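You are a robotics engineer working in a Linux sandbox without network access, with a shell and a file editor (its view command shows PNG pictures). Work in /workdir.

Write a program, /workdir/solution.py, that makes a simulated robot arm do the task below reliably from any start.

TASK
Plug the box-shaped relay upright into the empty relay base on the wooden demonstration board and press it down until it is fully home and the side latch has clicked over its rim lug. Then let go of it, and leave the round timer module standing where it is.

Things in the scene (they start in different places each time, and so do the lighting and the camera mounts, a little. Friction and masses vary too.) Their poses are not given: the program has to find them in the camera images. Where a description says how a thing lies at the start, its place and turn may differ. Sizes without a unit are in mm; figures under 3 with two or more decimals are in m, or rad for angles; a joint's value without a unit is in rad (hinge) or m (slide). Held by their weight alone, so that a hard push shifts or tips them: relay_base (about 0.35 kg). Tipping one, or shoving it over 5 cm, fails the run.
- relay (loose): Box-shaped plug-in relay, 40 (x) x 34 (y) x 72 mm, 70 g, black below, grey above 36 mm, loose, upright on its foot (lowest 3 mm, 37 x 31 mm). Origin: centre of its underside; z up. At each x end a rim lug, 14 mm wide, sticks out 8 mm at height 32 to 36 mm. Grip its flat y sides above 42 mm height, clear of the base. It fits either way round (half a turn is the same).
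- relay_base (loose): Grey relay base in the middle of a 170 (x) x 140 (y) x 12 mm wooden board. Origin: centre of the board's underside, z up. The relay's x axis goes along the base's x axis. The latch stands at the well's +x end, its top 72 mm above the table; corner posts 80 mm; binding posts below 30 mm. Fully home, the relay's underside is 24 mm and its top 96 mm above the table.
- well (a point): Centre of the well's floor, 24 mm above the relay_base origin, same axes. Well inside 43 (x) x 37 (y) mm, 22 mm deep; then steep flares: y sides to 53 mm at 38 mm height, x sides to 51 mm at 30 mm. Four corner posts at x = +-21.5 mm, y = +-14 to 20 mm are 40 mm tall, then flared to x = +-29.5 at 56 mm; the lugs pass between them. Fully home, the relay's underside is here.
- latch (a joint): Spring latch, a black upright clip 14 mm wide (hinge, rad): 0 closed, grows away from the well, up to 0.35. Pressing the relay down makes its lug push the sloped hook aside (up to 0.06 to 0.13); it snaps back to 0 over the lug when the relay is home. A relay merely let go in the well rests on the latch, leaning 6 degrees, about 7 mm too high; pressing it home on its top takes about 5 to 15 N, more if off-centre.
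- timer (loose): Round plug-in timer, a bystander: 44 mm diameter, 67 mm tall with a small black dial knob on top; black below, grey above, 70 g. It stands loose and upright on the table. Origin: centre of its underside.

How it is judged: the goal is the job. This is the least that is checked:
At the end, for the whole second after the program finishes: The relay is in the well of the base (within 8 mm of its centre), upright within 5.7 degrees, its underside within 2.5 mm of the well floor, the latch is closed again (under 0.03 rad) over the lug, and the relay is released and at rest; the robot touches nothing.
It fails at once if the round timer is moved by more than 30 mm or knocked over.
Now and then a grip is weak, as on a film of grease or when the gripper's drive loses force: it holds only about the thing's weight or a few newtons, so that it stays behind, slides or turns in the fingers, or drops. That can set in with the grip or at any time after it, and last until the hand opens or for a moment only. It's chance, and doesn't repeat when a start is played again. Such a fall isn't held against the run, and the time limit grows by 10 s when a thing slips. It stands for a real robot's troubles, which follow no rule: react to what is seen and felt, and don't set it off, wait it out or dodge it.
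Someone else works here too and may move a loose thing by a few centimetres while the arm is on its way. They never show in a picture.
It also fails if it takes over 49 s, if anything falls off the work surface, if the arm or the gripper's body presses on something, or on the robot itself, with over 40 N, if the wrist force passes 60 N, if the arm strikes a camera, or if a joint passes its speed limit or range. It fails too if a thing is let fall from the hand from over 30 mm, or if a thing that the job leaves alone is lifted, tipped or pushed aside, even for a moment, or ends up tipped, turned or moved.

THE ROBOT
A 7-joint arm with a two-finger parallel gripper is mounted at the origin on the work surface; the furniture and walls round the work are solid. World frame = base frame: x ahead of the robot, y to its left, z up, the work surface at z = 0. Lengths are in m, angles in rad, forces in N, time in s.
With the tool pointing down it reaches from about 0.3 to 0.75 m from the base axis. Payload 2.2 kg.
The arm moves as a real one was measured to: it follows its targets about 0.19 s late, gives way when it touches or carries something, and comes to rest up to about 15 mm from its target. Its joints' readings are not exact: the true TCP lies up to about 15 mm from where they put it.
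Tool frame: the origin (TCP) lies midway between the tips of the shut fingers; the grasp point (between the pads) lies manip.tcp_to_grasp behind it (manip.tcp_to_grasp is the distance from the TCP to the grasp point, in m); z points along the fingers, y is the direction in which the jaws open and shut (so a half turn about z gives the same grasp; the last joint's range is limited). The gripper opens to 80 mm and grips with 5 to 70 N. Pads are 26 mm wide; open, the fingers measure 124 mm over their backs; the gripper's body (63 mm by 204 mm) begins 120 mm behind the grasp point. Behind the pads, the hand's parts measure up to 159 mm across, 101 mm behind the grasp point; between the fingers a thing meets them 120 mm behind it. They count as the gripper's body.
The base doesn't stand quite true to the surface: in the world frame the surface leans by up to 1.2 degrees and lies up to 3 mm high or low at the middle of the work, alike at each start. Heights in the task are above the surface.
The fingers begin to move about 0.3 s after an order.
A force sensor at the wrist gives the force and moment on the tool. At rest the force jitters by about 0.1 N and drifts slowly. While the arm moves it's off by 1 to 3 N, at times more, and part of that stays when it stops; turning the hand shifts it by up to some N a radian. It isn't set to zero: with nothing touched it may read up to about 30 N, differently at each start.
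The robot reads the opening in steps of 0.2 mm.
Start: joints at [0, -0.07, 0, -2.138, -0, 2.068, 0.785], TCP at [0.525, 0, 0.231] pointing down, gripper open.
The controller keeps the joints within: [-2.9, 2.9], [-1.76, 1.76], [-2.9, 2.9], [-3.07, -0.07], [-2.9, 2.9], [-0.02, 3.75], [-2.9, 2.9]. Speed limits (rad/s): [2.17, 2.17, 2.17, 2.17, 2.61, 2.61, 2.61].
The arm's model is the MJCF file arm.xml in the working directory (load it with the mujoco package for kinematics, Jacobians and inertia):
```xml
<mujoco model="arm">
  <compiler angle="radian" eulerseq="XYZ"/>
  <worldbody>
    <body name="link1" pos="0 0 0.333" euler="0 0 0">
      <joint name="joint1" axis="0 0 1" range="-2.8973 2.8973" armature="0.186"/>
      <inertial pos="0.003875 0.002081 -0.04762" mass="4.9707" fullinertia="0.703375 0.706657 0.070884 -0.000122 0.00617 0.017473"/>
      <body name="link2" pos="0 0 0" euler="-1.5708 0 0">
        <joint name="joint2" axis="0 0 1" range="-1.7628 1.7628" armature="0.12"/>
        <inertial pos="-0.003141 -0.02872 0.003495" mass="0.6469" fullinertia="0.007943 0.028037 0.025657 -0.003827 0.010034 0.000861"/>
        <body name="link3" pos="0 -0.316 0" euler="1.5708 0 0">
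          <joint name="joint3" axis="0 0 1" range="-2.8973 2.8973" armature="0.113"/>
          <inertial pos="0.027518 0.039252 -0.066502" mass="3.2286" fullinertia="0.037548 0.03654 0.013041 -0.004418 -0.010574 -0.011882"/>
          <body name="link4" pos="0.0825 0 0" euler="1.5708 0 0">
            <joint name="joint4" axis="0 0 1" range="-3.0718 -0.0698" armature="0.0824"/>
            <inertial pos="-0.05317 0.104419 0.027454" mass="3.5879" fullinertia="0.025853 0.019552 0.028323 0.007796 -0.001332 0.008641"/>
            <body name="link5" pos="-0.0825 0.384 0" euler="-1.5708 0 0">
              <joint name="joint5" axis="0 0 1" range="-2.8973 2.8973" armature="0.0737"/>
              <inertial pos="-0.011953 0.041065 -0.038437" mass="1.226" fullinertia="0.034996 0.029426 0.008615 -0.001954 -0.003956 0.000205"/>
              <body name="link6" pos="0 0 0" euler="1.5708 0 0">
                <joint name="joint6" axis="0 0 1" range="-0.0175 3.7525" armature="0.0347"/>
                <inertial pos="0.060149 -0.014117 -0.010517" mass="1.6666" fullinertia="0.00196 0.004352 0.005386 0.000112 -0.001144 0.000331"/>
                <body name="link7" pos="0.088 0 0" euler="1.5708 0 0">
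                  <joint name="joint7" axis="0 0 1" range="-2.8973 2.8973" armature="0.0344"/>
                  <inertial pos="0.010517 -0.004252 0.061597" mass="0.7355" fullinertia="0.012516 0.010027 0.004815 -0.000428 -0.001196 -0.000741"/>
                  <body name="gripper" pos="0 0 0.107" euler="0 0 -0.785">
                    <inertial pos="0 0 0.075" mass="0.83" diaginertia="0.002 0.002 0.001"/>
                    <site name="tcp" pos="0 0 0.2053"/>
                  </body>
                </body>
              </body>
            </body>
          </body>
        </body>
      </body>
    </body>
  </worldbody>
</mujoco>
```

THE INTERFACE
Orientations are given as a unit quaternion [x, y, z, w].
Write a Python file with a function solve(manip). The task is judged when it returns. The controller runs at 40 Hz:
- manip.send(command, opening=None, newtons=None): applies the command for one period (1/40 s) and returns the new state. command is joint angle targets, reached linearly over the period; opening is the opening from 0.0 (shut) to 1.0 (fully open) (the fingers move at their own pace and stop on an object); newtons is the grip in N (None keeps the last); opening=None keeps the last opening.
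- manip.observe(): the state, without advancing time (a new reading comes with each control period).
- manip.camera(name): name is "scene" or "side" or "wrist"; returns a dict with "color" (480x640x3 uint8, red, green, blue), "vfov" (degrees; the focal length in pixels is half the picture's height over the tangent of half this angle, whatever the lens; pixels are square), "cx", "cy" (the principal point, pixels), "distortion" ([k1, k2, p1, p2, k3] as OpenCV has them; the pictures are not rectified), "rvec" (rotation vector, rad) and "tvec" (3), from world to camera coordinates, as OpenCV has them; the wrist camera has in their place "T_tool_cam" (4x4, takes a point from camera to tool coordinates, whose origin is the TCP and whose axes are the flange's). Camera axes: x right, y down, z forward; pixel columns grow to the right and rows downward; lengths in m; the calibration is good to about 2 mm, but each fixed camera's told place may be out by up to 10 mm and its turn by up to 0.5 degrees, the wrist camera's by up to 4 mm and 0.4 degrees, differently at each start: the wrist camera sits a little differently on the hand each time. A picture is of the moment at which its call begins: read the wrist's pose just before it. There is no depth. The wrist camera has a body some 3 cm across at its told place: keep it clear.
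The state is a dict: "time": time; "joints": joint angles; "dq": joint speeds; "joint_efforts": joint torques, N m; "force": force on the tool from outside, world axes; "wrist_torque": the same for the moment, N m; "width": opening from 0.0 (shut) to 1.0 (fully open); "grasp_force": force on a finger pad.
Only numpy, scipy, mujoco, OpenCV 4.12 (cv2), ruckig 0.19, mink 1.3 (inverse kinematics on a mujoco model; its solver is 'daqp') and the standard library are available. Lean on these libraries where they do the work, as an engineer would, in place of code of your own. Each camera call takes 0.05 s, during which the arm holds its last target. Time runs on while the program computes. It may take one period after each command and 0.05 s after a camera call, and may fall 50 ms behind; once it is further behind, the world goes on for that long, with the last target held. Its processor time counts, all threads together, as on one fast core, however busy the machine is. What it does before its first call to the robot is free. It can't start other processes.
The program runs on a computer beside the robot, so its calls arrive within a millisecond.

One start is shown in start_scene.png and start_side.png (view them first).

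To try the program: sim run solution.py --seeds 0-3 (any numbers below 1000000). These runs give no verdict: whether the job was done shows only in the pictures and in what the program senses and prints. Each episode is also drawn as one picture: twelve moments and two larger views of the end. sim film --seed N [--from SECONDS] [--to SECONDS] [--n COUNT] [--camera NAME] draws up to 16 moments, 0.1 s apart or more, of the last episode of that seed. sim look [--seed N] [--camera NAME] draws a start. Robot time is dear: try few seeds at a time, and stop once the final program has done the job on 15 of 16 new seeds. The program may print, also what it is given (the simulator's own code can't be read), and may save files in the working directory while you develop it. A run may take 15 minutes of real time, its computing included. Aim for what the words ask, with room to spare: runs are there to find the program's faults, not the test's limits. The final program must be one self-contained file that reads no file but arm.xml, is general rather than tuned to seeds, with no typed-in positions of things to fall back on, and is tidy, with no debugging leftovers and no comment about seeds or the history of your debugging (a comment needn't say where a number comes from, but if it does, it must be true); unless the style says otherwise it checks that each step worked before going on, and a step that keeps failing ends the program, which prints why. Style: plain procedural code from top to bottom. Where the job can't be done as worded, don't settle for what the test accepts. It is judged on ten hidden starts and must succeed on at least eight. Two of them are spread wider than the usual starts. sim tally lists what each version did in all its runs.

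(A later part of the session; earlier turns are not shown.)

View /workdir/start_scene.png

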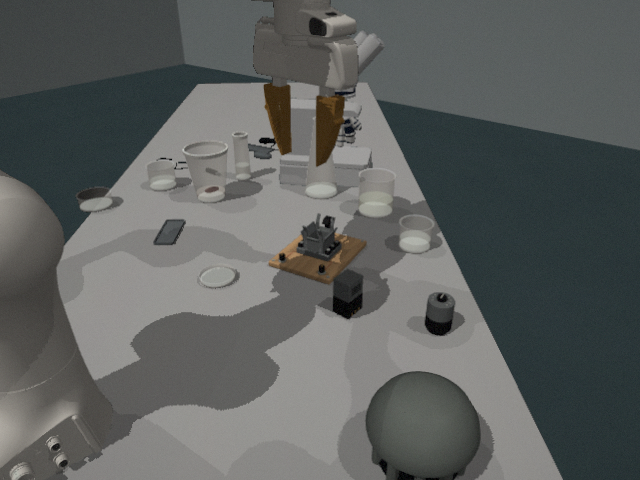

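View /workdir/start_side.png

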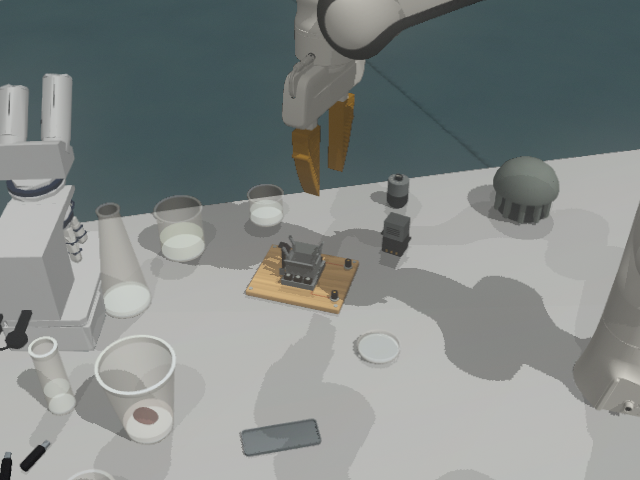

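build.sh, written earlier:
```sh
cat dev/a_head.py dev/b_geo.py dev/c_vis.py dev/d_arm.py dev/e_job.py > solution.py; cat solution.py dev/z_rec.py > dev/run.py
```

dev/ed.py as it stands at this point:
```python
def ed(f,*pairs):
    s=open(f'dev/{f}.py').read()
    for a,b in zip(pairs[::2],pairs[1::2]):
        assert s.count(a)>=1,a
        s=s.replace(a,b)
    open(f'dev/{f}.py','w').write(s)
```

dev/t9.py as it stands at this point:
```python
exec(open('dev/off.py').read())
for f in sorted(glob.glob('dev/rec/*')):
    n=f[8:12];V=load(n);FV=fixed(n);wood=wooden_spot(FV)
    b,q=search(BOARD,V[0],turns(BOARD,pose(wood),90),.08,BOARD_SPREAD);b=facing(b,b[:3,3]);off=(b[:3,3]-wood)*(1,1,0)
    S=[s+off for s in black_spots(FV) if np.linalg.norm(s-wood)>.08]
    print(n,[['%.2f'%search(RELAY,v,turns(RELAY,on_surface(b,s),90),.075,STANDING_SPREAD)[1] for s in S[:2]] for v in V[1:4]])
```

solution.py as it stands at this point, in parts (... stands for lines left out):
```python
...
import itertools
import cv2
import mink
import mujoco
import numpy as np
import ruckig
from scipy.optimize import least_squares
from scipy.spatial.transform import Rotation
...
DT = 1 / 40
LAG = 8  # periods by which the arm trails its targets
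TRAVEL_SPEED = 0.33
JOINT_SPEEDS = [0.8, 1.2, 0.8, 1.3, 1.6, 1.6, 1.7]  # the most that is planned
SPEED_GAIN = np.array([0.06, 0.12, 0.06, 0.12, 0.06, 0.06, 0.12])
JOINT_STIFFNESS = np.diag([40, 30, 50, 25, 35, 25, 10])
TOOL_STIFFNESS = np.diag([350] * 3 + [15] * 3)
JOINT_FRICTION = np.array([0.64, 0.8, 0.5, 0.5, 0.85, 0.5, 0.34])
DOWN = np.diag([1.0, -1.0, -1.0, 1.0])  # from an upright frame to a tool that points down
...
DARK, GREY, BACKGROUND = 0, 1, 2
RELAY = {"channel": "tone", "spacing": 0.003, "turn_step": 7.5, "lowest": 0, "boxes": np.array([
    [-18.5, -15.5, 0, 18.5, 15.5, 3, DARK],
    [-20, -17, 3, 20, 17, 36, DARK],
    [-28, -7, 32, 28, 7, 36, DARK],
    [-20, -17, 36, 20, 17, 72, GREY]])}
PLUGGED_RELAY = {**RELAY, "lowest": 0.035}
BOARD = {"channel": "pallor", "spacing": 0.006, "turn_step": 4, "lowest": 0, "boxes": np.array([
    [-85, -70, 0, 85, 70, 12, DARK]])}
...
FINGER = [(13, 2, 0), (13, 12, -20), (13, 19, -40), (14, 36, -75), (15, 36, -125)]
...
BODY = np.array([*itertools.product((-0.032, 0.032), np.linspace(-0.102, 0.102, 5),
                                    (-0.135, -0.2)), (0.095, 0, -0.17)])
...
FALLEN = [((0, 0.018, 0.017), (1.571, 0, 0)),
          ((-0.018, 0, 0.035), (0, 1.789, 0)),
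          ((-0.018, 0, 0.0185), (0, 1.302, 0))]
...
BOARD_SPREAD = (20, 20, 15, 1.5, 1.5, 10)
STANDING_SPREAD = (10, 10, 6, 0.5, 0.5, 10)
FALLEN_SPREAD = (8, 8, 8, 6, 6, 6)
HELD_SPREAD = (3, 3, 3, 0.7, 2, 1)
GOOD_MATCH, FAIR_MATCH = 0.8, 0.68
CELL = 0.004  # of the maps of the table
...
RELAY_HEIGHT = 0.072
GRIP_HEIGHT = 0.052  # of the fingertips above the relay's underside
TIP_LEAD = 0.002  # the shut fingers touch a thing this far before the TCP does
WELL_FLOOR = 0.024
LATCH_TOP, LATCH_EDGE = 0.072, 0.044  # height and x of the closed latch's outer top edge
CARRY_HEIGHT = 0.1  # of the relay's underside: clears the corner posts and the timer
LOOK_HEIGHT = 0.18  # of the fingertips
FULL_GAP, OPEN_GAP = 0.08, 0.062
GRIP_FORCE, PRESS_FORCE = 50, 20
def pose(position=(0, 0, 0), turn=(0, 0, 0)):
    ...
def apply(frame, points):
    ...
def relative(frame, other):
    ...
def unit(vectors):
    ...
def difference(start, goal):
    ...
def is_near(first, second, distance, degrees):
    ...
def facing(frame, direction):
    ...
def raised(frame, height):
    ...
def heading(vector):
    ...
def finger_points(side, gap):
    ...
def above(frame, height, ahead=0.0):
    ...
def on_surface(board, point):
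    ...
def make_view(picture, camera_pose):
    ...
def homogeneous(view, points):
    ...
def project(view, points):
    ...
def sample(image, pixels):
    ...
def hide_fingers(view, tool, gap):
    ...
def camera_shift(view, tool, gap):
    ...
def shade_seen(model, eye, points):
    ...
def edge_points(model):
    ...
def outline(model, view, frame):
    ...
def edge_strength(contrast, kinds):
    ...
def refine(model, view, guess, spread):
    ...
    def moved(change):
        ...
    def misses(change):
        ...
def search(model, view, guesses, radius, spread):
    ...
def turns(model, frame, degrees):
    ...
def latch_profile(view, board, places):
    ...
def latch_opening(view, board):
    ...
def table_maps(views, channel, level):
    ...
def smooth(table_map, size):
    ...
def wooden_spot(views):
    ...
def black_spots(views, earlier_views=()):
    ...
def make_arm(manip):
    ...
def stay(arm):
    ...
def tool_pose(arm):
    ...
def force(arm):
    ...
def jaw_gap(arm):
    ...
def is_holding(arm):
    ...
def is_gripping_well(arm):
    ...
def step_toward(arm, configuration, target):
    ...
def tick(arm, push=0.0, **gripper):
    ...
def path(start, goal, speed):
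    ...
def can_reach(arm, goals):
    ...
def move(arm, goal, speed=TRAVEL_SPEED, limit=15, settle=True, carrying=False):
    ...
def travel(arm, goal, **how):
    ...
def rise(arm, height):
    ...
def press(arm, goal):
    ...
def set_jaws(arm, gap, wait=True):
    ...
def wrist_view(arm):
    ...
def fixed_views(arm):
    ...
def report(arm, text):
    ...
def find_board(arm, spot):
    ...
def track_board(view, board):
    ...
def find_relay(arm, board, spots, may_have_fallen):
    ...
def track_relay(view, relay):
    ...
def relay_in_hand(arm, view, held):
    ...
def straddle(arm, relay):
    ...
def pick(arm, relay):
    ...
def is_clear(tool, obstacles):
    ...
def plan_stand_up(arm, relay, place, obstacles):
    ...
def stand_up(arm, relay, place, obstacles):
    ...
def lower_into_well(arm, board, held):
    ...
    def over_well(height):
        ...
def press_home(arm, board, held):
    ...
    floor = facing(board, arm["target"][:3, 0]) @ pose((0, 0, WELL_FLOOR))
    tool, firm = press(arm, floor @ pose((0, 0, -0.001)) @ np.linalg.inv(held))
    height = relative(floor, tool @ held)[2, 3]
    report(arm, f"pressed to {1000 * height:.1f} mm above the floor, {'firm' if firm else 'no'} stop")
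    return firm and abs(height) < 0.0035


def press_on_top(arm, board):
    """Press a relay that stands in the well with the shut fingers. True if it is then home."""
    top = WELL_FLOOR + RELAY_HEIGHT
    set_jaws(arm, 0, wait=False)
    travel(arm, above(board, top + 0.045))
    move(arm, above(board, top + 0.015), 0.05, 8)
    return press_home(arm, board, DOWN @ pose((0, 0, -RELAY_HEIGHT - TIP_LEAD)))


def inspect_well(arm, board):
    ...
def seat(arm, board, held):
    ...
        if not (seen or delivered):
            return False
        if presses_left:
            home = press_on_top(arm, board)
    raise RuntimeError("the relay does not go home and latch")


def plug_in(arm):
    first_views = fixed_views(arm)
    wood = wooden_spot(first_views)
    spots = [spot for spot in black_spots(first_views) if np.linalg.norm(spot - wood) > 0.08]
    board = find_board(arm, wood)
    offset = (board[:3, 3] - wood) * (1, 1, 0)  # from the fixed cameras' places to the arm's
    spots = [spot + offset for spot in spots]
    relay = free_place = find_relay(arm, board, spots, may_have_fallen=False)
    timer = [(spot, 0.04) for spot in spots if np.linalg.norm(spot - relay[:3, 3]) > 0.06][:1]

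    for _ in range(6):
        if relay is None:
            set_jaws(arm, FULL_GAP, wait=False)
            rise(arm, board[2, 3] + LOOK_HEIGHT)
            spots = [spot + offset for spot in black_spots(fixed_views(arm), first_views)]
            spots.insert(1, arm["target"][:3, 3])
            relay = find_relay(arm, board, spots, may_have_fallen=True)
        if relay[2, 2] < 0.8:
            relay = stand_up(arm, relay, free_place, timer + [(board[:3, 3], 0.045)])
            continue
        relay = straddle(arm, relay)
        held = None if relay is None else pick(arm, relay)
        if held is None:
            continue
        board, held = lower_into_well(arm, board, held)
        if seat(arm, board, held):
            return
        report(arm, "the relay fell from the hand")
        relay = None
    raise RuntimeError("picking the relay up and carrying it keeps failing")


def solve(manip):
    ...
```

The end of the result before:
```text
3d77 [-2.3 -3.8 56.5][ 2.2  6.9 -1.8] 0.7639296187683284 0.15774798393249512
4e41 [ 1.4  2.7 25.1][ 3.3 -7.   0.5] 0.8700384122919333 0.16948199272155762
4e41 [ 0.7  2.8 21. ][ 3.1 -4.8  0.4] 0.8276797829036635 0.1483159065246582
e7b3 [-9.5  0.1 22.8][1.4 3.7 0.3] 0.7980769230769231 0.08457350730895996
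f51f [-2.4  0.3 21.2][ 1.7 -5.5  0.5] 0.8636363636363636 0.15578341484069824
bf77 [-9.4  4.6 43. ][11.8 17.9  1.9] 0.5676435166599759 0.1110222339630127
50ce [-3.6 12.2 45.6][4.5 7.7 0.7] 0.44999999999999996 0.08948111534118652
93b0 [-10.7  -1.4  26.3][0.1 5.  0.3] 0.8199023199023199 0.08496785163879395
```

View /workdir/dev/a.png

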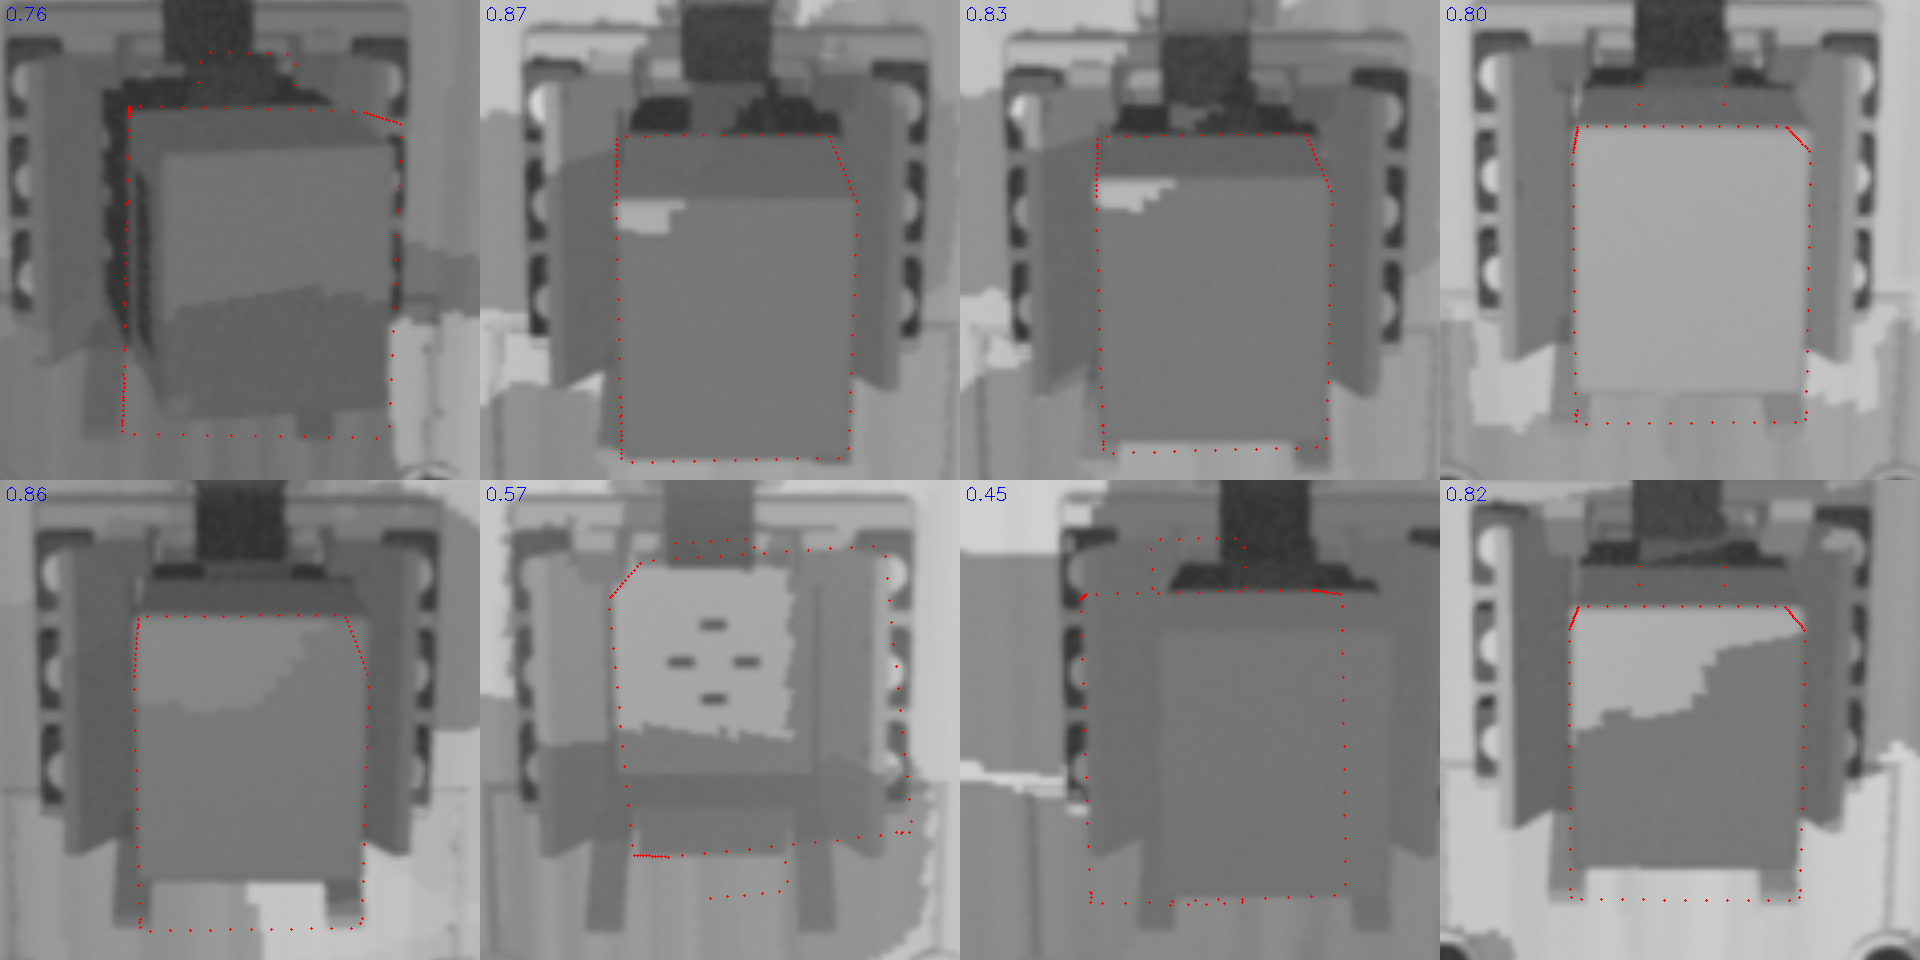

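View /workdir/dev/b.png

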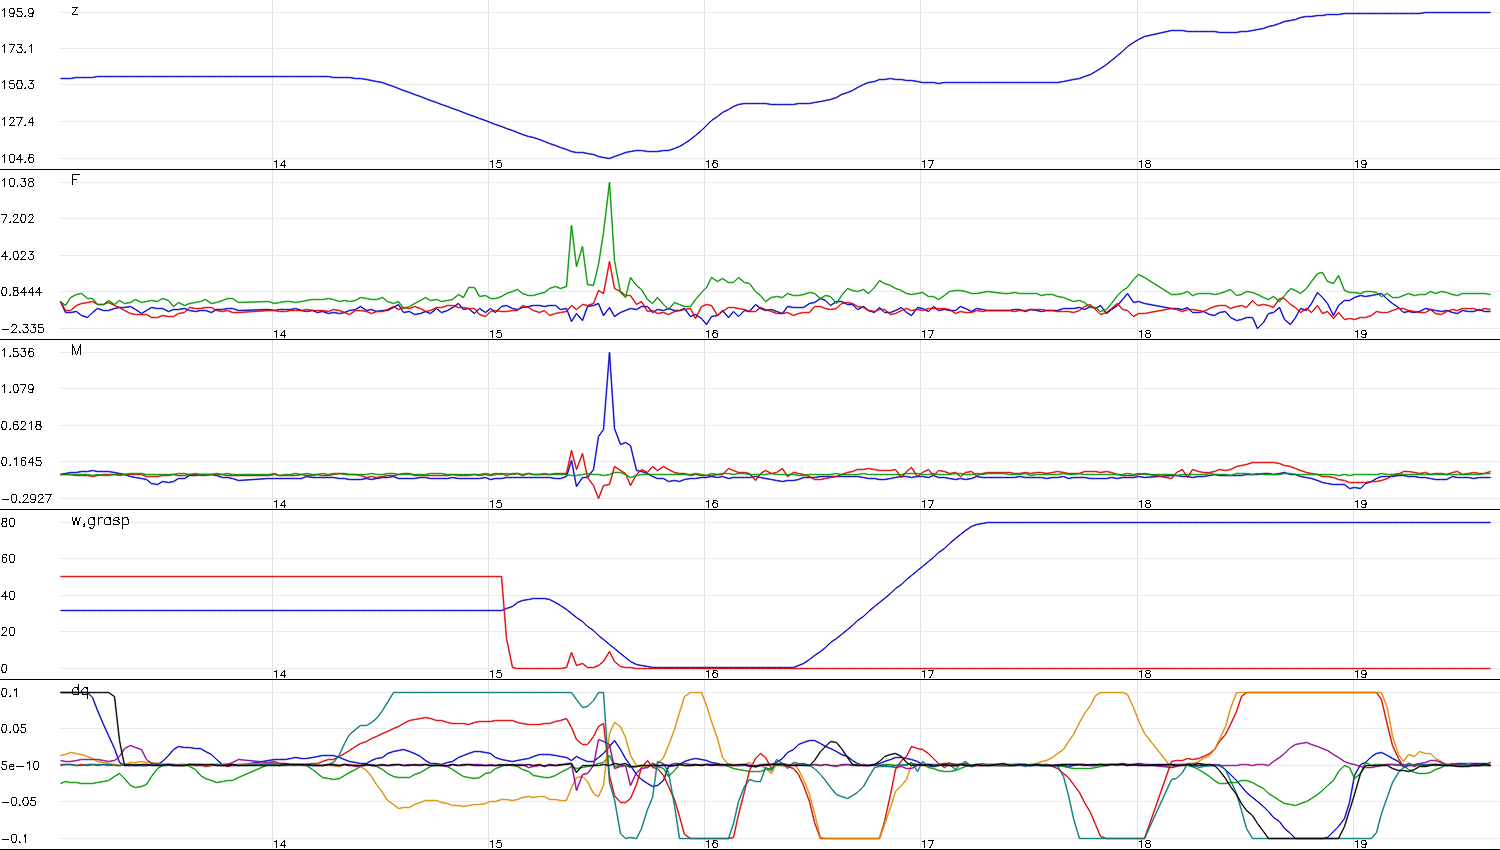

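```bash
cd /workdir; cat >> dev/ed.py <<'E'
def swap(f,a,b,new):
    s=open(f'dev/{f}.py').read();open(f'dev/{f}.py','w').write(s[:s.index(a)]+new+s[s.index(b):])
E
python - <<'E'
exec(open('dev/ed.py').read())
swap('e_job','def press_on_top(','def plug_in(','''def square_up(arm, board):
    """Pinch a relay that stands loose in the well, to straighten it. False if none is there."""
    set_jaws(arm, FULL_GAP)
    travel(arm, above(board, WELL_FLOOR + RELAY_HEIGHT + 0.04), settle=False)
    move(arm, above(board, WELL_FLOOR + GRIP_HEIGHT + 0.01), 0.08, 8)
    set_jaws(arm, 0)
    return is_holding(arm)


def let_go(arm, board):
    if is_holding(arm):
        set_jaws(arm, OPEN_GAP)
    rise(arm, board[2, 3] + WELL_FLOOR + RELAY_HEIGHT + 0.035)


def press_on_top(arm, board):
    """Press a relay that stands in the well with the shut fingers. True if it is then home."""
    let_go(arm, board)
    set_jaws(arm, 0)
    move(arm, above(board, WELL_FLOOR + RELAY_HEIGHT + 0.015), 0.05, 8)
    return press_home(arm, board, DOWN @ pose((0, 0, -RELAY_HEIGHT - TIP_LEAD)))


def inspect_well(arm, board):
    """Look down past the latch. Returns the board, and whether a relay and a closed latch show."""
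    set_jaws(arm, FULL_GAP, wait=False)
    travel(arm, above(board @ pose((0.065, 0, 0)), 0.15, ahead=-0.08))
    view = wrist_view(arm)
    board = track_board(view, board)
    _, match = search(PLUGGED_RELAY, view, [board @ pose((0, 0, WELL_FLOOR))], 0.003, HELD_SPREAD)
    opening = latch_opening(view, board)
    report(arm, f"relay in the well: match {match:.2f}; latch stands out {1000 * opening:.1f} mm")
    return board, match > 0.5 and opening < 0.0012


def seat(arm, board, held):
    """Get the relay home, latched and released. False if it has fallen outside the well."""
    if not is_holding(arm) and np.linalg.norm(arm["target"][:2, 3] - board[:2, 3]) > 0.06:
        return False
    home = is_holding(arm) and press_home(arm, board, held)
    for presses_left in (2, 1, 0):
        let_go(arm, board)
        board, latched = inspect_well(arm, board)
        if home and latched:
            return True
        if presses_left:
            if not square_up(arm, board):
                return False
            home = press_on_top(arm, board)
    raise RuntimeError("the relay does not go home and latch")


''')
E
sh dev/build.sh
cat > dev/t12.py <<'E'
exec(open('dev/off.py').read())
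for n in '50ce 35d0 93b0 f51f e7b3 4e41 6164'.split():
    v=load(n)[-1];b=v['tool']@DOWN@pose((.015,0,-.15));b,q=search(BOARD,v,turns(BOARD,b,8),.02,BOARD_SPREAD);g=b@pose((0,0,WELL_FLOOR))
    print(n,[(fmt(relative(b,F)),round(q,2)) for F,q in (search(PLUGGED_RELAY,v,[g],.003,HELD_SPREAD),refine(PLUGGED_RELAY,v,g,HELD_SPREAD))])
E
python dev/t12.py
(cat dev/run.py dev/z_fault.py; echo "FAULTS={'*':('well',.09)}") > dev/fault.py; sim run dev/fault.py --seeds 7,9; cat solution.py; awk 'length>100' solution.py
```

```text
50ce [('[-1.6 -1.8 23.4][-0.  -0.2  0.1]', np.float64(0.73)), ('[-1.7 -1.3 23.3][ 0.2 -0.1  0.2]', np.float64(0.75))]
35d0 [('[-1.1 -1.3 23. ][ 0.1 -0.5  0.6]', np.float64(0.7)), ('[-1.1 -1.3 25.4][0.  0.2 0.5]', np.float64(0.68))]
93b0 [('[-1.3 -0.2 21.9][ 0.9 -0.4  0.3]', np.float64(0.94)), ('[-1.4 -0.4 22.7][0.8 0.  0.2]', np.float64(0.93))]
f51f [('[ 0.6 -1.6 21.3][-0.  -1.2  0.2]', np.float64(0.78)), ('[ 0.6 -1.6 21.3][-0.  -1.2  0.2]', np.float64(0.78))]
e7b3 [('[-1.2 -1.3 22.3][0.1 0.7 0.5]', np.float64(0.81)), ('[-1.2 -1.3 22.3][0.1 0.7 0.5]', np.float64(0.81))]
4e41 [('[-2.   0.1 22.5][ 0.7 -0.6  0.3]', np.float64(0.92)), ('[-2.   0.1 23.2][ 0.7 -0.5  0.3]', np.float64(0.93))]
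6164 [('[-1.  -1.6 20.8][-0.  -1.4  0.2]', np.float64(0.82)), ('[-1.3 -0.7 24.9][0.4 0.2 0.9]', np.float64(0.74))]
seed 7: ran (29.2 s, 0.35 s of it while the program computed)
  peaks (forces smoothed over 0.04 s; joint_speed as a share of its limit): {'wrist_N': 22.67, 'joint_speed': 0.42}
  printed:
    fault ('well', 0.09)
      1.8 s: board at [0.635 0.041 0.004], match 1.00
      4.2 s: relay at [ 0.619 -0.231 -0.002], match 0.93
    inject 14.725
     17.3 s: relay in the well: match 0.59; latch stands out 2.0 mm
     26.3 s: pressed to 0.6 mm above the floor, firm stop
     27.9 s: relay in the well: match 0.90; latch stands out 0.0 mm
     27.9 s: done: the relay is home, latched and released
    dev/rec/3d77.pkl
seed 9: ran (33.96 s, 0.48 s of it while the program computed)
  peaks (forces smoothed over 0.04 s; joint_speed as a share of its limit): {'wrist_N': 22.61, 'joint_speed': 0.39}; upsets: ['relay was moved 22 mm at 3.2 s']
  printed:
    fault ('well', 0.09)
      2.1 s: board at [0.651 0.09  0.005], match 1.00
      3.9 s: relay at [ 0.445 -0.077 -0.004], match 0.89
      8.6 s: the grip did not hold
    inject 19.3083
     20.0 s: stopped short of the well
     21.6 s: relay in the well: match 0.57; latch stands out 2.0 mm
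     30.7 s: pressed to 0.2 mm above the floor, firm stop
     32.7 s: relay in the well: match 0.77; latch stands out -0.7 mm
     32.7 s: done: the relay is home, latched and released
    dev/rec/6164.pkl
seed 7 drawn, picture: /workdir/pics/film_29_7.png
seed 9 drawn, picture: /workdir/pics/film_29_9.png
2 run
"""Plug the relay into its base, press it home under the latch, and let go.

The fixed cameras say roughly where to look. All exact poses come from fitting box models to
the wrist camera's pictures, so errors in the joint readings cancel out. Poses are 4x4 matrices.
"""
import itertools

import cv2
import mink
import mujoco
import numpy as np
import ruckig
from scipy.optimize import least_squares
from scipy.spatial.transform import Rotation

# The arm. Stiffness and friction are rough figures that reproduce its logged motion.
DT = 1 / 40
LAG = 8  # periods by which the arm trails its targets
TRAVEL_SPEED = 0.33
JOINT_SPEEDS = [0.8, 1.2, 0.8, 1.3, 1.6, 1.6, 1.7]  # the most that is planned
SPEED_GAIN = np.array([0.06, 0.12, 0.06, 0.12, 0.06, 0.06, 0.12])
JOINT_STIFFNESS = np.diag([40, 30, 50, 25, 35, 25, 10])
TOOL_STIFFNESS = np.diag([350] * 3 + [15] * 3)
JOINT_FRICTION = np.array([0.64, 0.8, 0.5, 0.5, 0.85, 0.5, 0.34])
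DOWN = np.diag([1.0, -1.0, -1.0, 1.0])  # from an upright frame to a tool that points down

# Things as boxes: low corner, high corner (mm), shade. Edges below "lowest" are not sought.
DARK, GREY, BACKGROUND = 0, 1, 2
RELAY = {"channel": "tone", "spacing": 0.003, "turn_step": 7.5, "lowest": 0, "boxes": np.array([
    [-18.5, -15.5, 0, 18.5, 15.5, 3, DARK],
    [-20, -17, 3, 20, 17, 36, DARK],
    [-28, -7, 32, 28, 7, 36, DARK],
    [-20, -17, 36, 20, 17, 72, GREY]])}
PLUGGED_RELAY = {**RELAY, "lowest": 0.035}
BOARD = {"channel": "pallor", "spacing": 0.006, "turn_step": 4, "lowest": 0, "boxes": np.array([
    [-85, -70, 0, 85, 70, 12, DARK]])}
# Hull of a finger: half width, thickness, place along the tool's z axis (mm).
FINGER = [(13, 2, 0), (13, 12, -20), (13, 19, -40), (14, 36, -75), (15, 36, -125)]
# Points on the gripper's body and the wrist camera, in the tool frame.
BODY = np.array([*itertools.product((-0.032, 0.032), np.linspace(-0.102, 0.102, 5),
                                    (-0.135, -0.2)), (0.095, 0, -0.17)])
# A fallen relay lies on a flat side, or on a lug and either end: place and turn of its origin
# from the middle of its black part on the table.
FALLEN = [((0, 0.018, 0.017), (1.571, 0, 0)),
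          ((-0.018, 0, 0.035), (0, 1.789, 0)),
          ((-0.018, 0, 0.0185), (0, 1.302, 0))]
# How far a guessed pose may be out, in its own axes: three mm, then three degrees.
BOARD_SPREAD = (20, 20, 15, 1.5, 1.5, 10)
STANDING_SPREAD = (10, 10, 6, 0.5, 0.5, 10)
FALLEN_SPREAD = (8, 8, 8, 6, 6, 6)
HELD_SPREAD = (3, 3, 3, 0.7, 2, 1)
GOOD_MATCH, FAIR_MATCH = 0.8, 0.68
CELL = 0.004  # of the maps of the table

# The job. Heights are above the table unless they say otherwise.
RELAY_HEIGHT = 0.072
GRIP_HEIGHT = 0.052  # of the fingertips above the relay's underside
TIP_LEAD = 0.002  # the shut fingers touch a thing this far before the TCP does
WELL_FLOOR = 0.024
LATCH_TOP, LATCH_EDGE = 0.072, 0.044  # height and x of the closed latch's outer top edge
CARRY_HEIGHT = 0.1  # of the relay's underside: clears the corner posts and the timer
LOOK_HEIGHT = 0.18  # of the fingertips
FULL_GAP, OPEN_GAP = 0.08, 0.062
GRIP_FORCE, PRESS_FORCE = 50, 20


# ---------------------------------------------------------------- geometry

def pose(position=(0, 0, 0), turn=(0, 0, 0)):
    """Pose from a position and a rotation vector."""
    result = np.eye(4)
    result[:3, :3] = cv2.Rodrigues(np.array(turn, float))[0]
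    result[:3, 3] = position
    return result


def apply(frame, points):
    return np.asarray(points) @ frame[:3, :3].T + frame[:3, 3]


def relative(frame, other):
    return np.linalg.inv(frame) @ other


def unit(vectors):
    return vectors / (np.linalg.norm(vectors, axis=-1, keepdims=True) + 1e-12)


def difference(start, goal):
    """Shift and rotation vector from one pose to another, in world axes."""
    turn = Rotation.from_matrix(goal[:3, :3] @ start[:3, :3].T).as_rotvec()
    return np.r_[goal[:3, 3] - start[:3, 3], turn]


def is_near(first, second, distance, degrees):
    gap = difference(first, second)
    return np.linalg.norm(gap[:3]) < distance and np.linalg.norm(gap[3:]) < np.radians(degrees)


def facing(frame, direction):
    """The frame or its half turn about z, whichever has its x axis along the direction."""
    return frame if frame[:2, 0] @ direction[:2] >= 0 else frame @ pose(turn=(0, 0, np.pi))


def raised(frame, height):
    return pose((0, 0, height)) @ frame


def heading(vector):
    return np.arctan2(vector[1], vector[0])


def finger_points(side, gap):
    """Corners of one finger's hull in the tool frame."""
    return np.array([(x, side * (500 * gap + y), z) for half, thickness, z in FINGER
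                     for x in (-half, half) for y in (0, thickness)]) / 1000


def above(frame, height, ahead=0.0):
    """Tool pose pointing down at an upright frame, the camera on the side away from the robot."""
    return facing(frame, frame[:3, 3]) @ pose((ahead, 0, height)) @ DOWN


def on_surface(board, point):
    """Frame on the table or the board, under a point, with the board's axes."""
    x, y, _ = apply(np.linalg.inv(board), point)
    return board @ pose((x, y, 0.012 if abs(x) < 0.085 and abs(y) < 0.07 else 0))


# ---------------------------------------------------------------- vision

def make_view(picture, camera_pose):
    """Rectify a picture and derive the channels in which edges are sought."""
    focal = 240 / np.tan(np.radians(picture["vfov"]) / 2)
    matrix = np.array([[focal, 0, picture["cx"]], [0, focal, picture["cy"]], [0, 0, 1]])
    maps = cv2.initUndistortRectifyMap(matrix, np.asarray(picture["distortion"], float), None,
                                       matrix, (640, 480), cv2.CV_32FC1)
    colour = cv2.remap(picture["color"], *maps, cv2.INTER_LINEAR, borderMode=cv2.BORDER_REPLICATE)
    red, green, blue = cv2.split(cv2.GaussianBlur(colour.astype(np.float32), (3, 3), 0.7))
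    grey = (red + green + blue) / 3
    black = min(float(cv2.blur(grey, (5, 5)).min()), 40.0)
    white = float(np.percentile(grey[::8, ::8], 85))
    light = np.maximum(grey - black, 0) + 0.1 * (white - black)
    return {"matrix": matrix, "pose": camera_pose,
            "tone": np.log(light / (white - black)),  # about 0 on the lit table, -2 on black
            "pallor": 1.8 * (blue - red) / light,  # about 0 on grey, -1 on wood, lit or not
            "clear": cv2.rectangle(np.ones((480, 640), np.uint8), (0, 0), (639, 479), 0, 8)}


def homogeneous(view, points):
    return apply(np.linalg.inv(view["pose"]), points) @ view["matrix"].T


def project(view, points):
    rays = homogeneous(view, points)
    return rays[..., :2] / np.maximum(rays[..., 2:], 1e-3)


def sample(image, pixels):
    """Image values at a two-dimensional array of pixel positions; 0 outside the image."""
    return cv2.remap(image, np.asarray(pixels, np.float32), None, cv2.INTER_LINEAR)


def hide_fingers(view, tool, gap):
    for side in (-1, 1):
        hull = cv2.convexHull(project(view, apply(tool, finger_points(side, gap))).astype(np.int32))
        cv2.fillConvexPoly(view["clear"], hull, 0)
        cv2.polylines(view["clear"], [hull], True, 0, 9)


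def camera_shift(view, tool, gap):
    """How far the wrist camera sits from its told place, judging by the fingertips' corners."""
    corners = np.array([[0.013, -gap / 2, 0], [0.013, gap / 2, 0]])
    seen = []
    for expected, inward in zip(project(view, apply(tool, corners)), (1, -1)):
        window = expected + np.mgrid[-20:20:0.25, -20:20:0.25].T
        amber = np.median(sample(view["pallor"], window + (-45 * inward, 70)))
        count, labels = cv2.connectedComponents(np.uint8(sample(view["pallor"], window) < 0.4 * amber))
        if count < 2:
            raise RuntimeError("the wrist camera does not show the fingertips")
        finger = window[labels == np.bincount(labels[-1], minlength=2)[1:].argmax() + 1]
        seen.append(finger[np.argmax(finger @ (0.7 * inward, -1))] + (0.7 * inward, -1))
    return least_squares(lambda shift: np.r_[
        (project(view, apply(tool, corners - shift)) - seen).ravel(), shift / 0.005], np.zeros(3)).x


def shade_seen(model, eye, points):
    """Shade of the first box on each ray from the eye through a point (model coordinates)."""
    boxes = model["boxes"]
    rays = (points - eye)[:, None] + 1e-12
    low, high = (boxes[:, :3] / 1000 - eye) / rays, (boxes[:, 3:6] / 1000 - eye) / rays
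    enter, leave = np.minimum(low, high).max(2), np.maximum(low, high).min(2)
    hit = enter < leave
    return np.where(hit.any(1), boxes[np.where(hit, enter, np.inf).argmin(1), 6], BACKGROUND)


def edge_points(model):
    """Points along all the boxes' edges, and the edges' directions."""
    points, directions = [], []
    for box, axis in itertools.product(model["boxes"] / 1000, range(3)):
        values = [box[[k, k + 3]] for k in range(3)]
        count = max(1, round(np.ptp(values[axis]) / model["spacing"]))
        values[axis] = np.linspace(*values[axis], 2 * count + 1)[1::2]
        points += itertools.product(*values)
        directions += [np.eye(3)[axis]] * 4 * count
    keep = np.array(points)[:, 2] >= model["lowest"]
    return np.array(points)[keep], np.array(directions)[keep]


def outline(model, view, frame):
    """Edge points at which the shade changes: place, way to the lighter side, kind of edge."""
    points, directions = model["edges"]
    eye = relative(frame, view["pose"])[:3, 3]
    across = unit(np.cross(directions, points - eye))
    ahead, behind = (shade_seen(model, eye, points + step * across) for step in (2e-4, -2e-4))
    keep = ahead != behind
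    across *= np.sign(ahead - behind)[:, None]
    return points[keep], across[keep], (ahead + behind)[keep]


def edge_strength(contrast, kinds):
    """0 to 1. A dark part's outline must outdo a shadow's; a grey one may be faint, either way."""
    full = np.select([kinds == DARK + BACKGROUND, kinds == DARK + GREY], [0.8, 0.45], 0.15)
    contrast = np.where(kinds == GREY + BACKGROUND, np.abs(contrast), contrast)
    return np.clip(contrast * np.float32(1.5 / full) - 0.5, 0, 1)


def refine(model, view, guess, spread):
    """Fit the outline to the picture's edges. Returns the pose and the share that matches."""
    spread = np.r_[np.array(spread[:3]) / 1000, np.radians(spread[3:])]
    change = np.zeros(6)

    def moved(change):
        return guess @ pose(*(change * spread).reshape(2, 3))

    def misses(change):
        return ((project(view, apply(moved(change), points)) - found) * normals).sum(1)

    for reach in (6, 3, 2):  # pixels
        frame = moved(change)
        points, across, kinds = outline(model, view, frame)
        pixels = project(view, apply(frame, points))
        clear = sample(view["clear"], pixels[None])[0] > 0
        if clear.sum() < 0.35 * len(clear):
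            return guess, 0.0
        points, across, kinds, pixels = (each[clear] for each in (points, across, kinds, pixels))
        normals = unit(project(view, apply(frame, points + 1e-3 * across)) - pixels)
        steps = np.arange(-reach - 1.5, reach + 1.6, 0.25)
        profile = sample(view[model["channel"]], pixels[:, None] + steps[:, None] * normals[:, None])
        strength = edge_strength(profile[:, 12:] - profile[:, :-12], kinds[:, None])
        slope = np.abs(np.exp(profile[:, 9:-3]) - np.exp(profile[:, 3:-9]))
        steps = steps[6:-6]
        best = (slope * strength * np.exp(-(steps / reach) ** 2)).argmax(1)
        weight = strength[np.arange(len(best)), best]
        found = pixels + steps[best, None] * normals
        for _ in range(2):
            trust = weight / np.hypot(1, 3 * misses(change) / reach)
            change = least_squares(lambda change: np.r_[trust * misses(change), change], change,
                                   method="lm", ftol=0.01).x
    matches = (weight > 0.3) & (np.abs(misses(change)) < 1)
    grey = kinds == GREY + BACKGROUND
    return moved(change), np.mean([matches[part].mean() for part in (grey, ~grey) if part.any()])


def search(model, view, guesses, radius, spread):
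    """Slide each guess over the table within a radius, and refine the best few matches."""
    step = model["spacing"]
    shifts = np.mgrid[-radius:radius:step, -radius:radius:step, 0:1].reshape(3, -1).T
    shifts = shifts[np.linalg.norm(shifts, axis=1) <= radius]
    moves = (shifts @ view["pose"][:3, :3] @ view["matrix"].T).astype(np.float32)[:, None]
    ranked = []
    for guess in guesses:
        points, across, kinds = (each[::2] for each in outline(model, view, guess))
        values = []
        for side in (0.8 * step, -0.8 * step):
            rays = homogeneous(view, apply(guess, points + side * across)).astype(np.float32) + moves
            pixels = rays[..., :2] / rays[..., 2:]
            values.append(sample(view[model["channel"]], pixels))
< truncated lines 315-524 >
...(gaps) < 80:
        tick(arm)
        gaps.append(jaw_gap(arm))
        if abs(gaps[-1] - gap) < 0.002 or (len(gaps) > 20 and np.ptp(gaps[-6:]) < 0.0003):
            break


def wrist_view(arm):
    tool, gap = tool_pose(arm), jaw_gap(arm)
    picture = arm["manip"].camera("wrist")
    view = make_view(picture, tool @ pose(arm["camera_shift"]) @ picture["T_tool_cam"])
    hide_fingers(view, tool, gap)
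    return view


def fixed_views(arm):
    pictures = [arm["manip"].camera(name) for name in ("scene", "side")]
    return [make_view(each, np.linalg.inv(pose(each["tvec"], each["rvec"]))) for each in pictures]


def report(arm, text):
    print(f"{arm['manip'].observe()['time']:5.1f} s: {text}")


# ---------------------------------------------------------------- the steps

def find_board(arm, spot):
    """Look down at the board, and calibrate the wrist camera there. Its x points to the latch."""
    for ahead in (-0.06, -0.09, -0.03):
        travel(arm, above(pose(spot), 0.23, ahead))
        arm["camera_shift"] = np.zeros(3)
        arm["camera_shift"] = camera_shift(wrist_view(arm), tool_pose(arm), jaw_gap(arm))
        view = wrist_view(arm)
        board, match = search(BOARD, view, turns(BOARD, pose(spot), 90), 0.08, BOARD_SPREAD)
        if match > GOOD_MATCH and np.linalg.norm(arm["camera_shift"]) < 0.009:
            report(arm, f"board at {board[:3, 3].round(3)}, match {match:.2f}")
            return max((board, board @ pose(turn=(0, 0, np.pi))),
                       key=lambda frame: latch_profile(view, frame, (0.038, 0.041)).mean())
    raise RuntimeError("the wrist camera cannot make out the board and the fingertips")


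def track_board(view, board):
    """The board's pose in a new view; it may have been moved."""
    found, match = refine(BOARD, view, board, BOARD_SPREAD)
    if match < GOOD_MATCH:
        found, match = search(BOARD, view, turns(BOARD, board, 40), 0.08, BOARD_SPREAD)
    if match < FAIR_MATCH:
        raise RuntimeError("lost sight of the board")
    return found


def find_relay(arm, board, spots, may_have_fallen):
    """Look at the spots in turn until one shows the relay. Returns its pose."""
    fits = [(None, FAIR_MATCH)]
    for spot in [spot for spot in spots if np.linalg.norm(spot[:2] - board[:2, 3]) > 0.04][:4]:
        ground = on_surface(board, spot)
        travel(arm, above(ground, LOOK_HEIGHT, ahead=0.035))
        view = wrist_view(arm)
        fits.append(search(RELAY, view, turns(RELAY, ground, 90), 0.075, STANDING_SPREAD))
        if may_have_fallen and fits[-1][1] < GOOD_MATCH:
            for rest in FALLEN:
                guesses = [frame @ pose(*rest) for frame in turns(RELAY, ground, 180)]
                rough, _ = search(RELAY, view, guesses, 0.05, FALLEN_SPREAD)
                fits.append(refine(RELAY, view, rough, FALLEN_SPREAD))
        if max(match for _, match in fits) > GOOD_MATCH:
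            break
    relay, match = max(fits, key=lambda fit: fit[1])
    if relay is None:
        raise RuntimeError("cannot find the relay")
    report(arm, f"relay at {relay[:3, 3].round(3)}, match {match:.2f}")
    return relay


def track_relay(view, relay):
    """The standing relay's pose in a new view, or None; it may have been moved."""
    found, match = refine(RELAY, view, relay, STANDING_SPREAD)
    if match < GOOD_MATCH:
        found, match = search(RELAY, view, turns(RELAY, relay, 90), 0.075, STANDING_SPREAD)
    return found if match > FAIR_MATCH else None


def relay_in_hand(arm, view, held):
    """The relay's pose in the tool frame: the one given, unless the view shows it has slid."""
    tool = tool_pose(arm)
    fits = [refine(RELAY, view, tool @ held @ pose((0, 0, -slide)), HELD_SPREAD)
            for slide in (0, 0.006, -0.006, 0.012, 0.018)]
    best = max(match for _, match in fits)
    found = relative(tool, next(frame for frame, match in fits if match > best - 0.05))
    return found if best > FAIR_MATCH and not is_near(found, held, 0.003, 3) else held


def straddle(arm, relay):
    """Bring the open fingers down round the standing relay. Returns its pose, or None."""
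    set_jaws(arm, OPEN_GAP, wait=False)
    outward = heading(relay[:, 3])
    easy = np.clip(heading(arm["target"][:, 0]), outward - 0.3, outward + 0.7)  # for the last joint
    relay = facing(relay, np.array([np.cos(easy), np.sin(easy)]))
    hover = RELAY_HEIGHT + 0.028
    for _ in range(4):
        for height, speed, limit, slack in ((hover, TRAVEL_SPEED, 18, 0.008),
                                            (GRIP_HEIGHT, 0.1, 8, 0.005)):
            arrived = move(arm, relay @ pose((0, 0, height)) @ DOWN, speed, limit)
            aimed_at, relay = relay, track_relay(wrist_view(arm), relay)
            if relay is None or not arrived or not is_near(relay, aimed_at, slack, 6):
                break
        else:
            return relay
        rise(arm, aimed_at[2, 3] + hover)
        report(arm, "the relay is not where the hand was heading")
        if relay is None:
            break
    return None


def pick(arm, relay):
    """Grip the straddled relay and lift it. Returns its pose in the tool frame, or None."""
    grasp, held = arm["target"], relative(tool_pose(arm), relay)
    held[1, 3] = 0  # the jaws centre it
    set_jaws(arm, 0)
    if is_gripping_well(arm):
        travel(arm, raised(grasp, 0.015))
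        seen = relay_in_hand(arm, wrist_view(arm), held)
        if is_gripping_well(arm) and is_near(seen, held, 0.005, 5):
            rise(arm, grasp[2, 3] + CARRY_HEIGHT)
            if is_gripping_well(arm):
                return seen
    report(arm, "the grip did not hold")
    if is_holding(arm):
        move(arm, grasp, 0.15, 8, carrying=True)
    set_jaws(arm, OPEN_GAP)
    return None


def is_clear(tool, obstacles):
    """Whether the hand keeps off the table and the obstacles (place, radius), 80 mm tall."""
    if apply(tool, BODY)[:, 2].min() < 0.06:
        return False
    points = apply(tool, np.r_[BODY, finger_points(-1, OPEN_GAP), finger_points(1, OPEN_GAP)])
    low = points[points[:, 2] < 0.085, :2]
    return all((np.linalg.norm(low - place[:2], axis=1) > radius).all() for place, radius in obstacles)


def plan_stand_up(arm, relay, place, obstacles):
    """Leaning tool poses to take a fallen relay and put it on a place, and its pose there."""
    lying = max((relay @ pose(turn=(0, 0, quarter * np.pi / 2)) for quarter in range(4)),
                key=lambda frame: frame[2, 0])  # its x points up, so the jaws close along its y
    nearly_upright = pose((0, 0, 0.003), (0, -0.15, 0))  # from where it rights itself
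    needed = np.pi / 2 - np.arcsin(lying[2, 2])
    middle = np.mean([place[:3, 3]] + [spot for spot, _ in obstacles], 0)
    plans = []
    for share, flip in itertools.product((0.45, 0.35, 0.25, 0.15), (0, np.pi)):
        grip = (pose((0, 0, 0.058), (0, (1 - share) * needed, 0)) @ DOWN
                @ pose((0, 0, 0.002), (0, 0, flip)))
        take = lying @ grip
        if not (is_clear(take, obstacles) and can_reach(arm, [raised(take, 0.11), take])):
            continue
        for swing in np.radians(np.arange(0, 360, 30)):
            standing = place @ pose(turn=(0, 0, swing))
            put = standing @ nearly_upright @ grip
            # Taller things stand round the work, so keep the hand high and toward its middle.
            body = apply(put, BODY)
            cost = np.linalg.norm((body - middle)[:, :2], axis=1).max() - 3 * body[:, 2].min()
            cost += 0.02 * abs(heading(put[:, 0]) - heading(take[:, 0]))
            plans.append((cost, take, put, standing))
    for _, take, put, standing in sorted(plans, key=lambda plan: plan[0]):
        if is_clear(put, obstacles) and can_reach(arm, [raised(take, 0.11), raised(put, 0.1), put]):
            return take, put, standing
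    raise RuntimeError("the fallen relay lies where the hand cannot stand it up")


def stand_up(arm, relay, place, obstacles):
    """Stand a fallen relay on a free place. Returns its new pose, or None if it got away."""
    take, put, standing = plan_stand_up(arm, relay, place, obstacles)
    report(arm, "standing the fallen relay up")
    set_jaws(arm, OPEN_GAP, wait=False)
    travel(arm, raised(take, 0.11))
    found, match = refine(RELAY, wrist_view(arm), relay, FALLEN_SPREAD)
    if match > GOOD_MATCH:
        take = found @ relative(relay, take)
    if not move(arm, take, 0.1, 8) and tool_pose(arm)[2, 3] > take[2, 3] + 0.012:
        rise(arm, LOOK_HEIGHT)
        raise RuntimeError("something beside the fallen relay keeps the fingers from it")
    set_jaws(arm, 0)
    travel(arm, raised(take, 0.11), settle=False, carrying=True)
    travel(arm, raised(put, 0.1), carrying=True)
    if move(arm, raised(put, 0.014), 0.12, 8, settle=False, carrying=True):
        move(arm, raised(put, -0.007), 0.03, 5, carrying=True)
    if not is_holding(arm):
        return None
    if tool_pose(arm)[2, 3] > put[2, 3] + 0.018:
        raise RuntimeError("something is in the way of setting the relay down")
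    set_jaws(arm, OPEN_GAP)
    rise(arm, place[2, 3] + RELAY_HEIGHT + 0.06)
    return standing


def lower_into_well(arm, board, held):
    """Carry the relay into the well's mouth, unless it falls. Returns new board and held poses."""
    outward = facing(board, board[:3, 3])[:3, 0]

    def over_well(height):
        return facing(board, outward) @ pose((0, 0, height)) @ np.linalg.inv(held)

    for _ in range(5):
        travel(arm, over_well(CARRY_HEIGHT), speed=0.22, carrying=True)
        if not is_holding(arm):
            return board, held
        view = wrist_view(arm)
        board, held = track_board(view, board), relay_in_hand(arm, view, held)
        if is_near(arm["target"], over_well(CARRY_HEIGHT), 0.004, 3):
            move(arm, over_well(WELL_FLOOR + 0.016), 0.05, 8, carrying=True)
            if relative(board, tool_pose(arm) @ held)[2, 3] < WELL_FLOOR + 0.03:
                return board, held
            report(arm, "stopped short of the well")
    raise RuntimeError("the relay does not go into the well")


def press_home(arm, board, held):
    """Press the relay, which has this pose in the tool frame. True if it stops on the floor."""
    floor = facing(board, arm["target"][:3, 0]) @ pose((0, 0, WELL_FLOOR))
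    tool, firm = press(arm, floor @ pose((0, 0, -0.001)) @ np.linalg.inv(held))
    height = relative(floor, tool @ held)[2, 3]
    report(arm, f"pressed to {1000 * height:.1f} mm above the floor, {'firm' if firm else 'no'} stop")
    return firm and abs(height) < 0.0035


def square_up(arm, board):
    """Pinch a relay that stands loose in the well, to straighten it. False if none is there."""
    set_jaws(arm, FULL_GAP)
    travel(arm, above(board, WELL_FLOOR + RELAY_HEIGHT + 0.04), settle=False)
    move(arm, above(board, WELL_FLOOR + GRIP_HEIGHT + 0.01), 0.08, 8)
    set_jaws(arm, 0)
    return is_holding(arm)


def let_go(arm, board):
    if is_holding(arm):
        set_jaws(arm, OPEN_GAP)
    rise(arm, board[2, 3] + WELL_FLOOR + RELAY_HEIGHT + 0.035)


def press_on_top(arm, board):
    """Press a relay that stands in the well with the shut fingers. True if it is then home."""
    let_go(arm, board)
    set_jaws(arm, 0)
    move(arm, above(board, WELL_FLOOR + RELAY_HEIGHT + 0.015), 0.05, 8)
    return press_home(arm, board, DOWN @ pose((0, 0, -RELAY_HEIGHT - TIP_LEAD)))


def inspect_well(arm, board):
    """Look down past the latch. Returns the board, and whether a relay and a closed latch show."""
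    set_jaws(arm, FULL_GAP, wait=False)
    travel(arm, above(board @ pose((0.065, 0, 0)), 0.15, ahead=-0.08))
    view = wrist_view(arm)
    board = track_board(view, board)
    _, match = search(PLUGGED_RELAY, view, [board @ pose((0, 0, WELL_FLOOR))], 0.003, HELD_SPREAD)
    opening = latch_opening(view, board)
    report(arm, f"relay in the well: match {match:.2f}; latch stands out {1000 * opening:.1f} mm")
    return board, match > 0.5 and opening < 0.0012


def seat(arm, board, held):
    """Get the relay home, latched and released. False if it has fallen outside the well."""
    if not is_holding(arm) and np.linalg.norm(arm["target"][:2, 3] - board[:2, 3]) > 0.06:
        return False
    home = is_holding(arm) and press_home(arm, board, held)
    for presses_left in (2, 1, 0):
        let_go(arm, board)
        board, latched = inspect_well(arm, board)
        if home and latched:
            return True
        if presses_left:
            if not square_up(arm, board):
                return False
            home = press_on_top(arm, board)
    raise RuntimeError("the relay does not go home and latch")


def plug_in(arm):
    first_views = fixed_views(arm)
    wood = wooden_spot(first_views)
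    spots = [spot for spot in black_spots(first_views) if np.linalg.norm(spot - wood) > 0.08]
    board = find_board(arm, wood)
    offset = (board[:3, 3] - wood) * (1, 1, 0)  # from the fixed cameras' places to the arm's
    spots = [spot + offset for spot in spots]
    relay = free_place = find_relay(arm, board, spots, may_have_fallen=False)
    timer = [(spot, 0.04) for spot in spots if np.linalg.norm(spot - relay[:3, 3]) > 0.06][:1]

    for _ in range(6):
        if relay is None:
            set_jaws(arm, FULL_GAP, wait=False)
            rise(arm, board[2, 3] + LOOK_HEIGHT)
            spots = [spot + offset for spot in black_spots(fixed_views(arm), first_views)]
            spots.insert(1, arm["target"][:3, 3])
            relay = find_relay(arm, board, spots, may_have_fallen=True)
        if relay[2, 2] < 0.8:
            relay = stand_up(arm, relay, free_place, timer + [(board[:3, 3], 0.045)])
            continue
        relay = straddle(arm, relay)
        held = None if relay is None else pick(arm, relay)
        if held is None:
            continue
        board, held = lower_into_well(arm, board, held)
        if seat(arm, board, held):
            return
        report(arm, "the relay fell from the hand")
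        relay = None
    raise RuntimeError("picking the relay up and carrying it keeps failing")


def solve(manip):
    cv2.setNumThreads(1)
    for model in (RELAY, PLUGGED_RELAY, BOARD):
        model["edges"] = edge_points(model)
    arm = make_arm(manip)
    try:
        plug_in(arm)
        report(arm, "done: the relay is home, latched and released")
    except RuntimeError as reason:
        report(arm, f"giving up: {reason}")
        count, labels = cv2.connectedComponents(np.uint8(sample(view["pallor"], window) < 0.4 * amber))
        profile = sample(view[model["channel"]], pixels[:, None] + steps[:, None] * normals[:, None])
            rays = homogeneous(view, apply(guess, points + side * across)).astype(np.float32) + moves
    return all((np.linalg.norm(low - place[:2], axis=1) > radius).all() for place, radius in obstacles)
    report(arm, f"pressed to {1000 * height:.1f} mm above the floor, {'firm' if firm else 'no'} stop")
```

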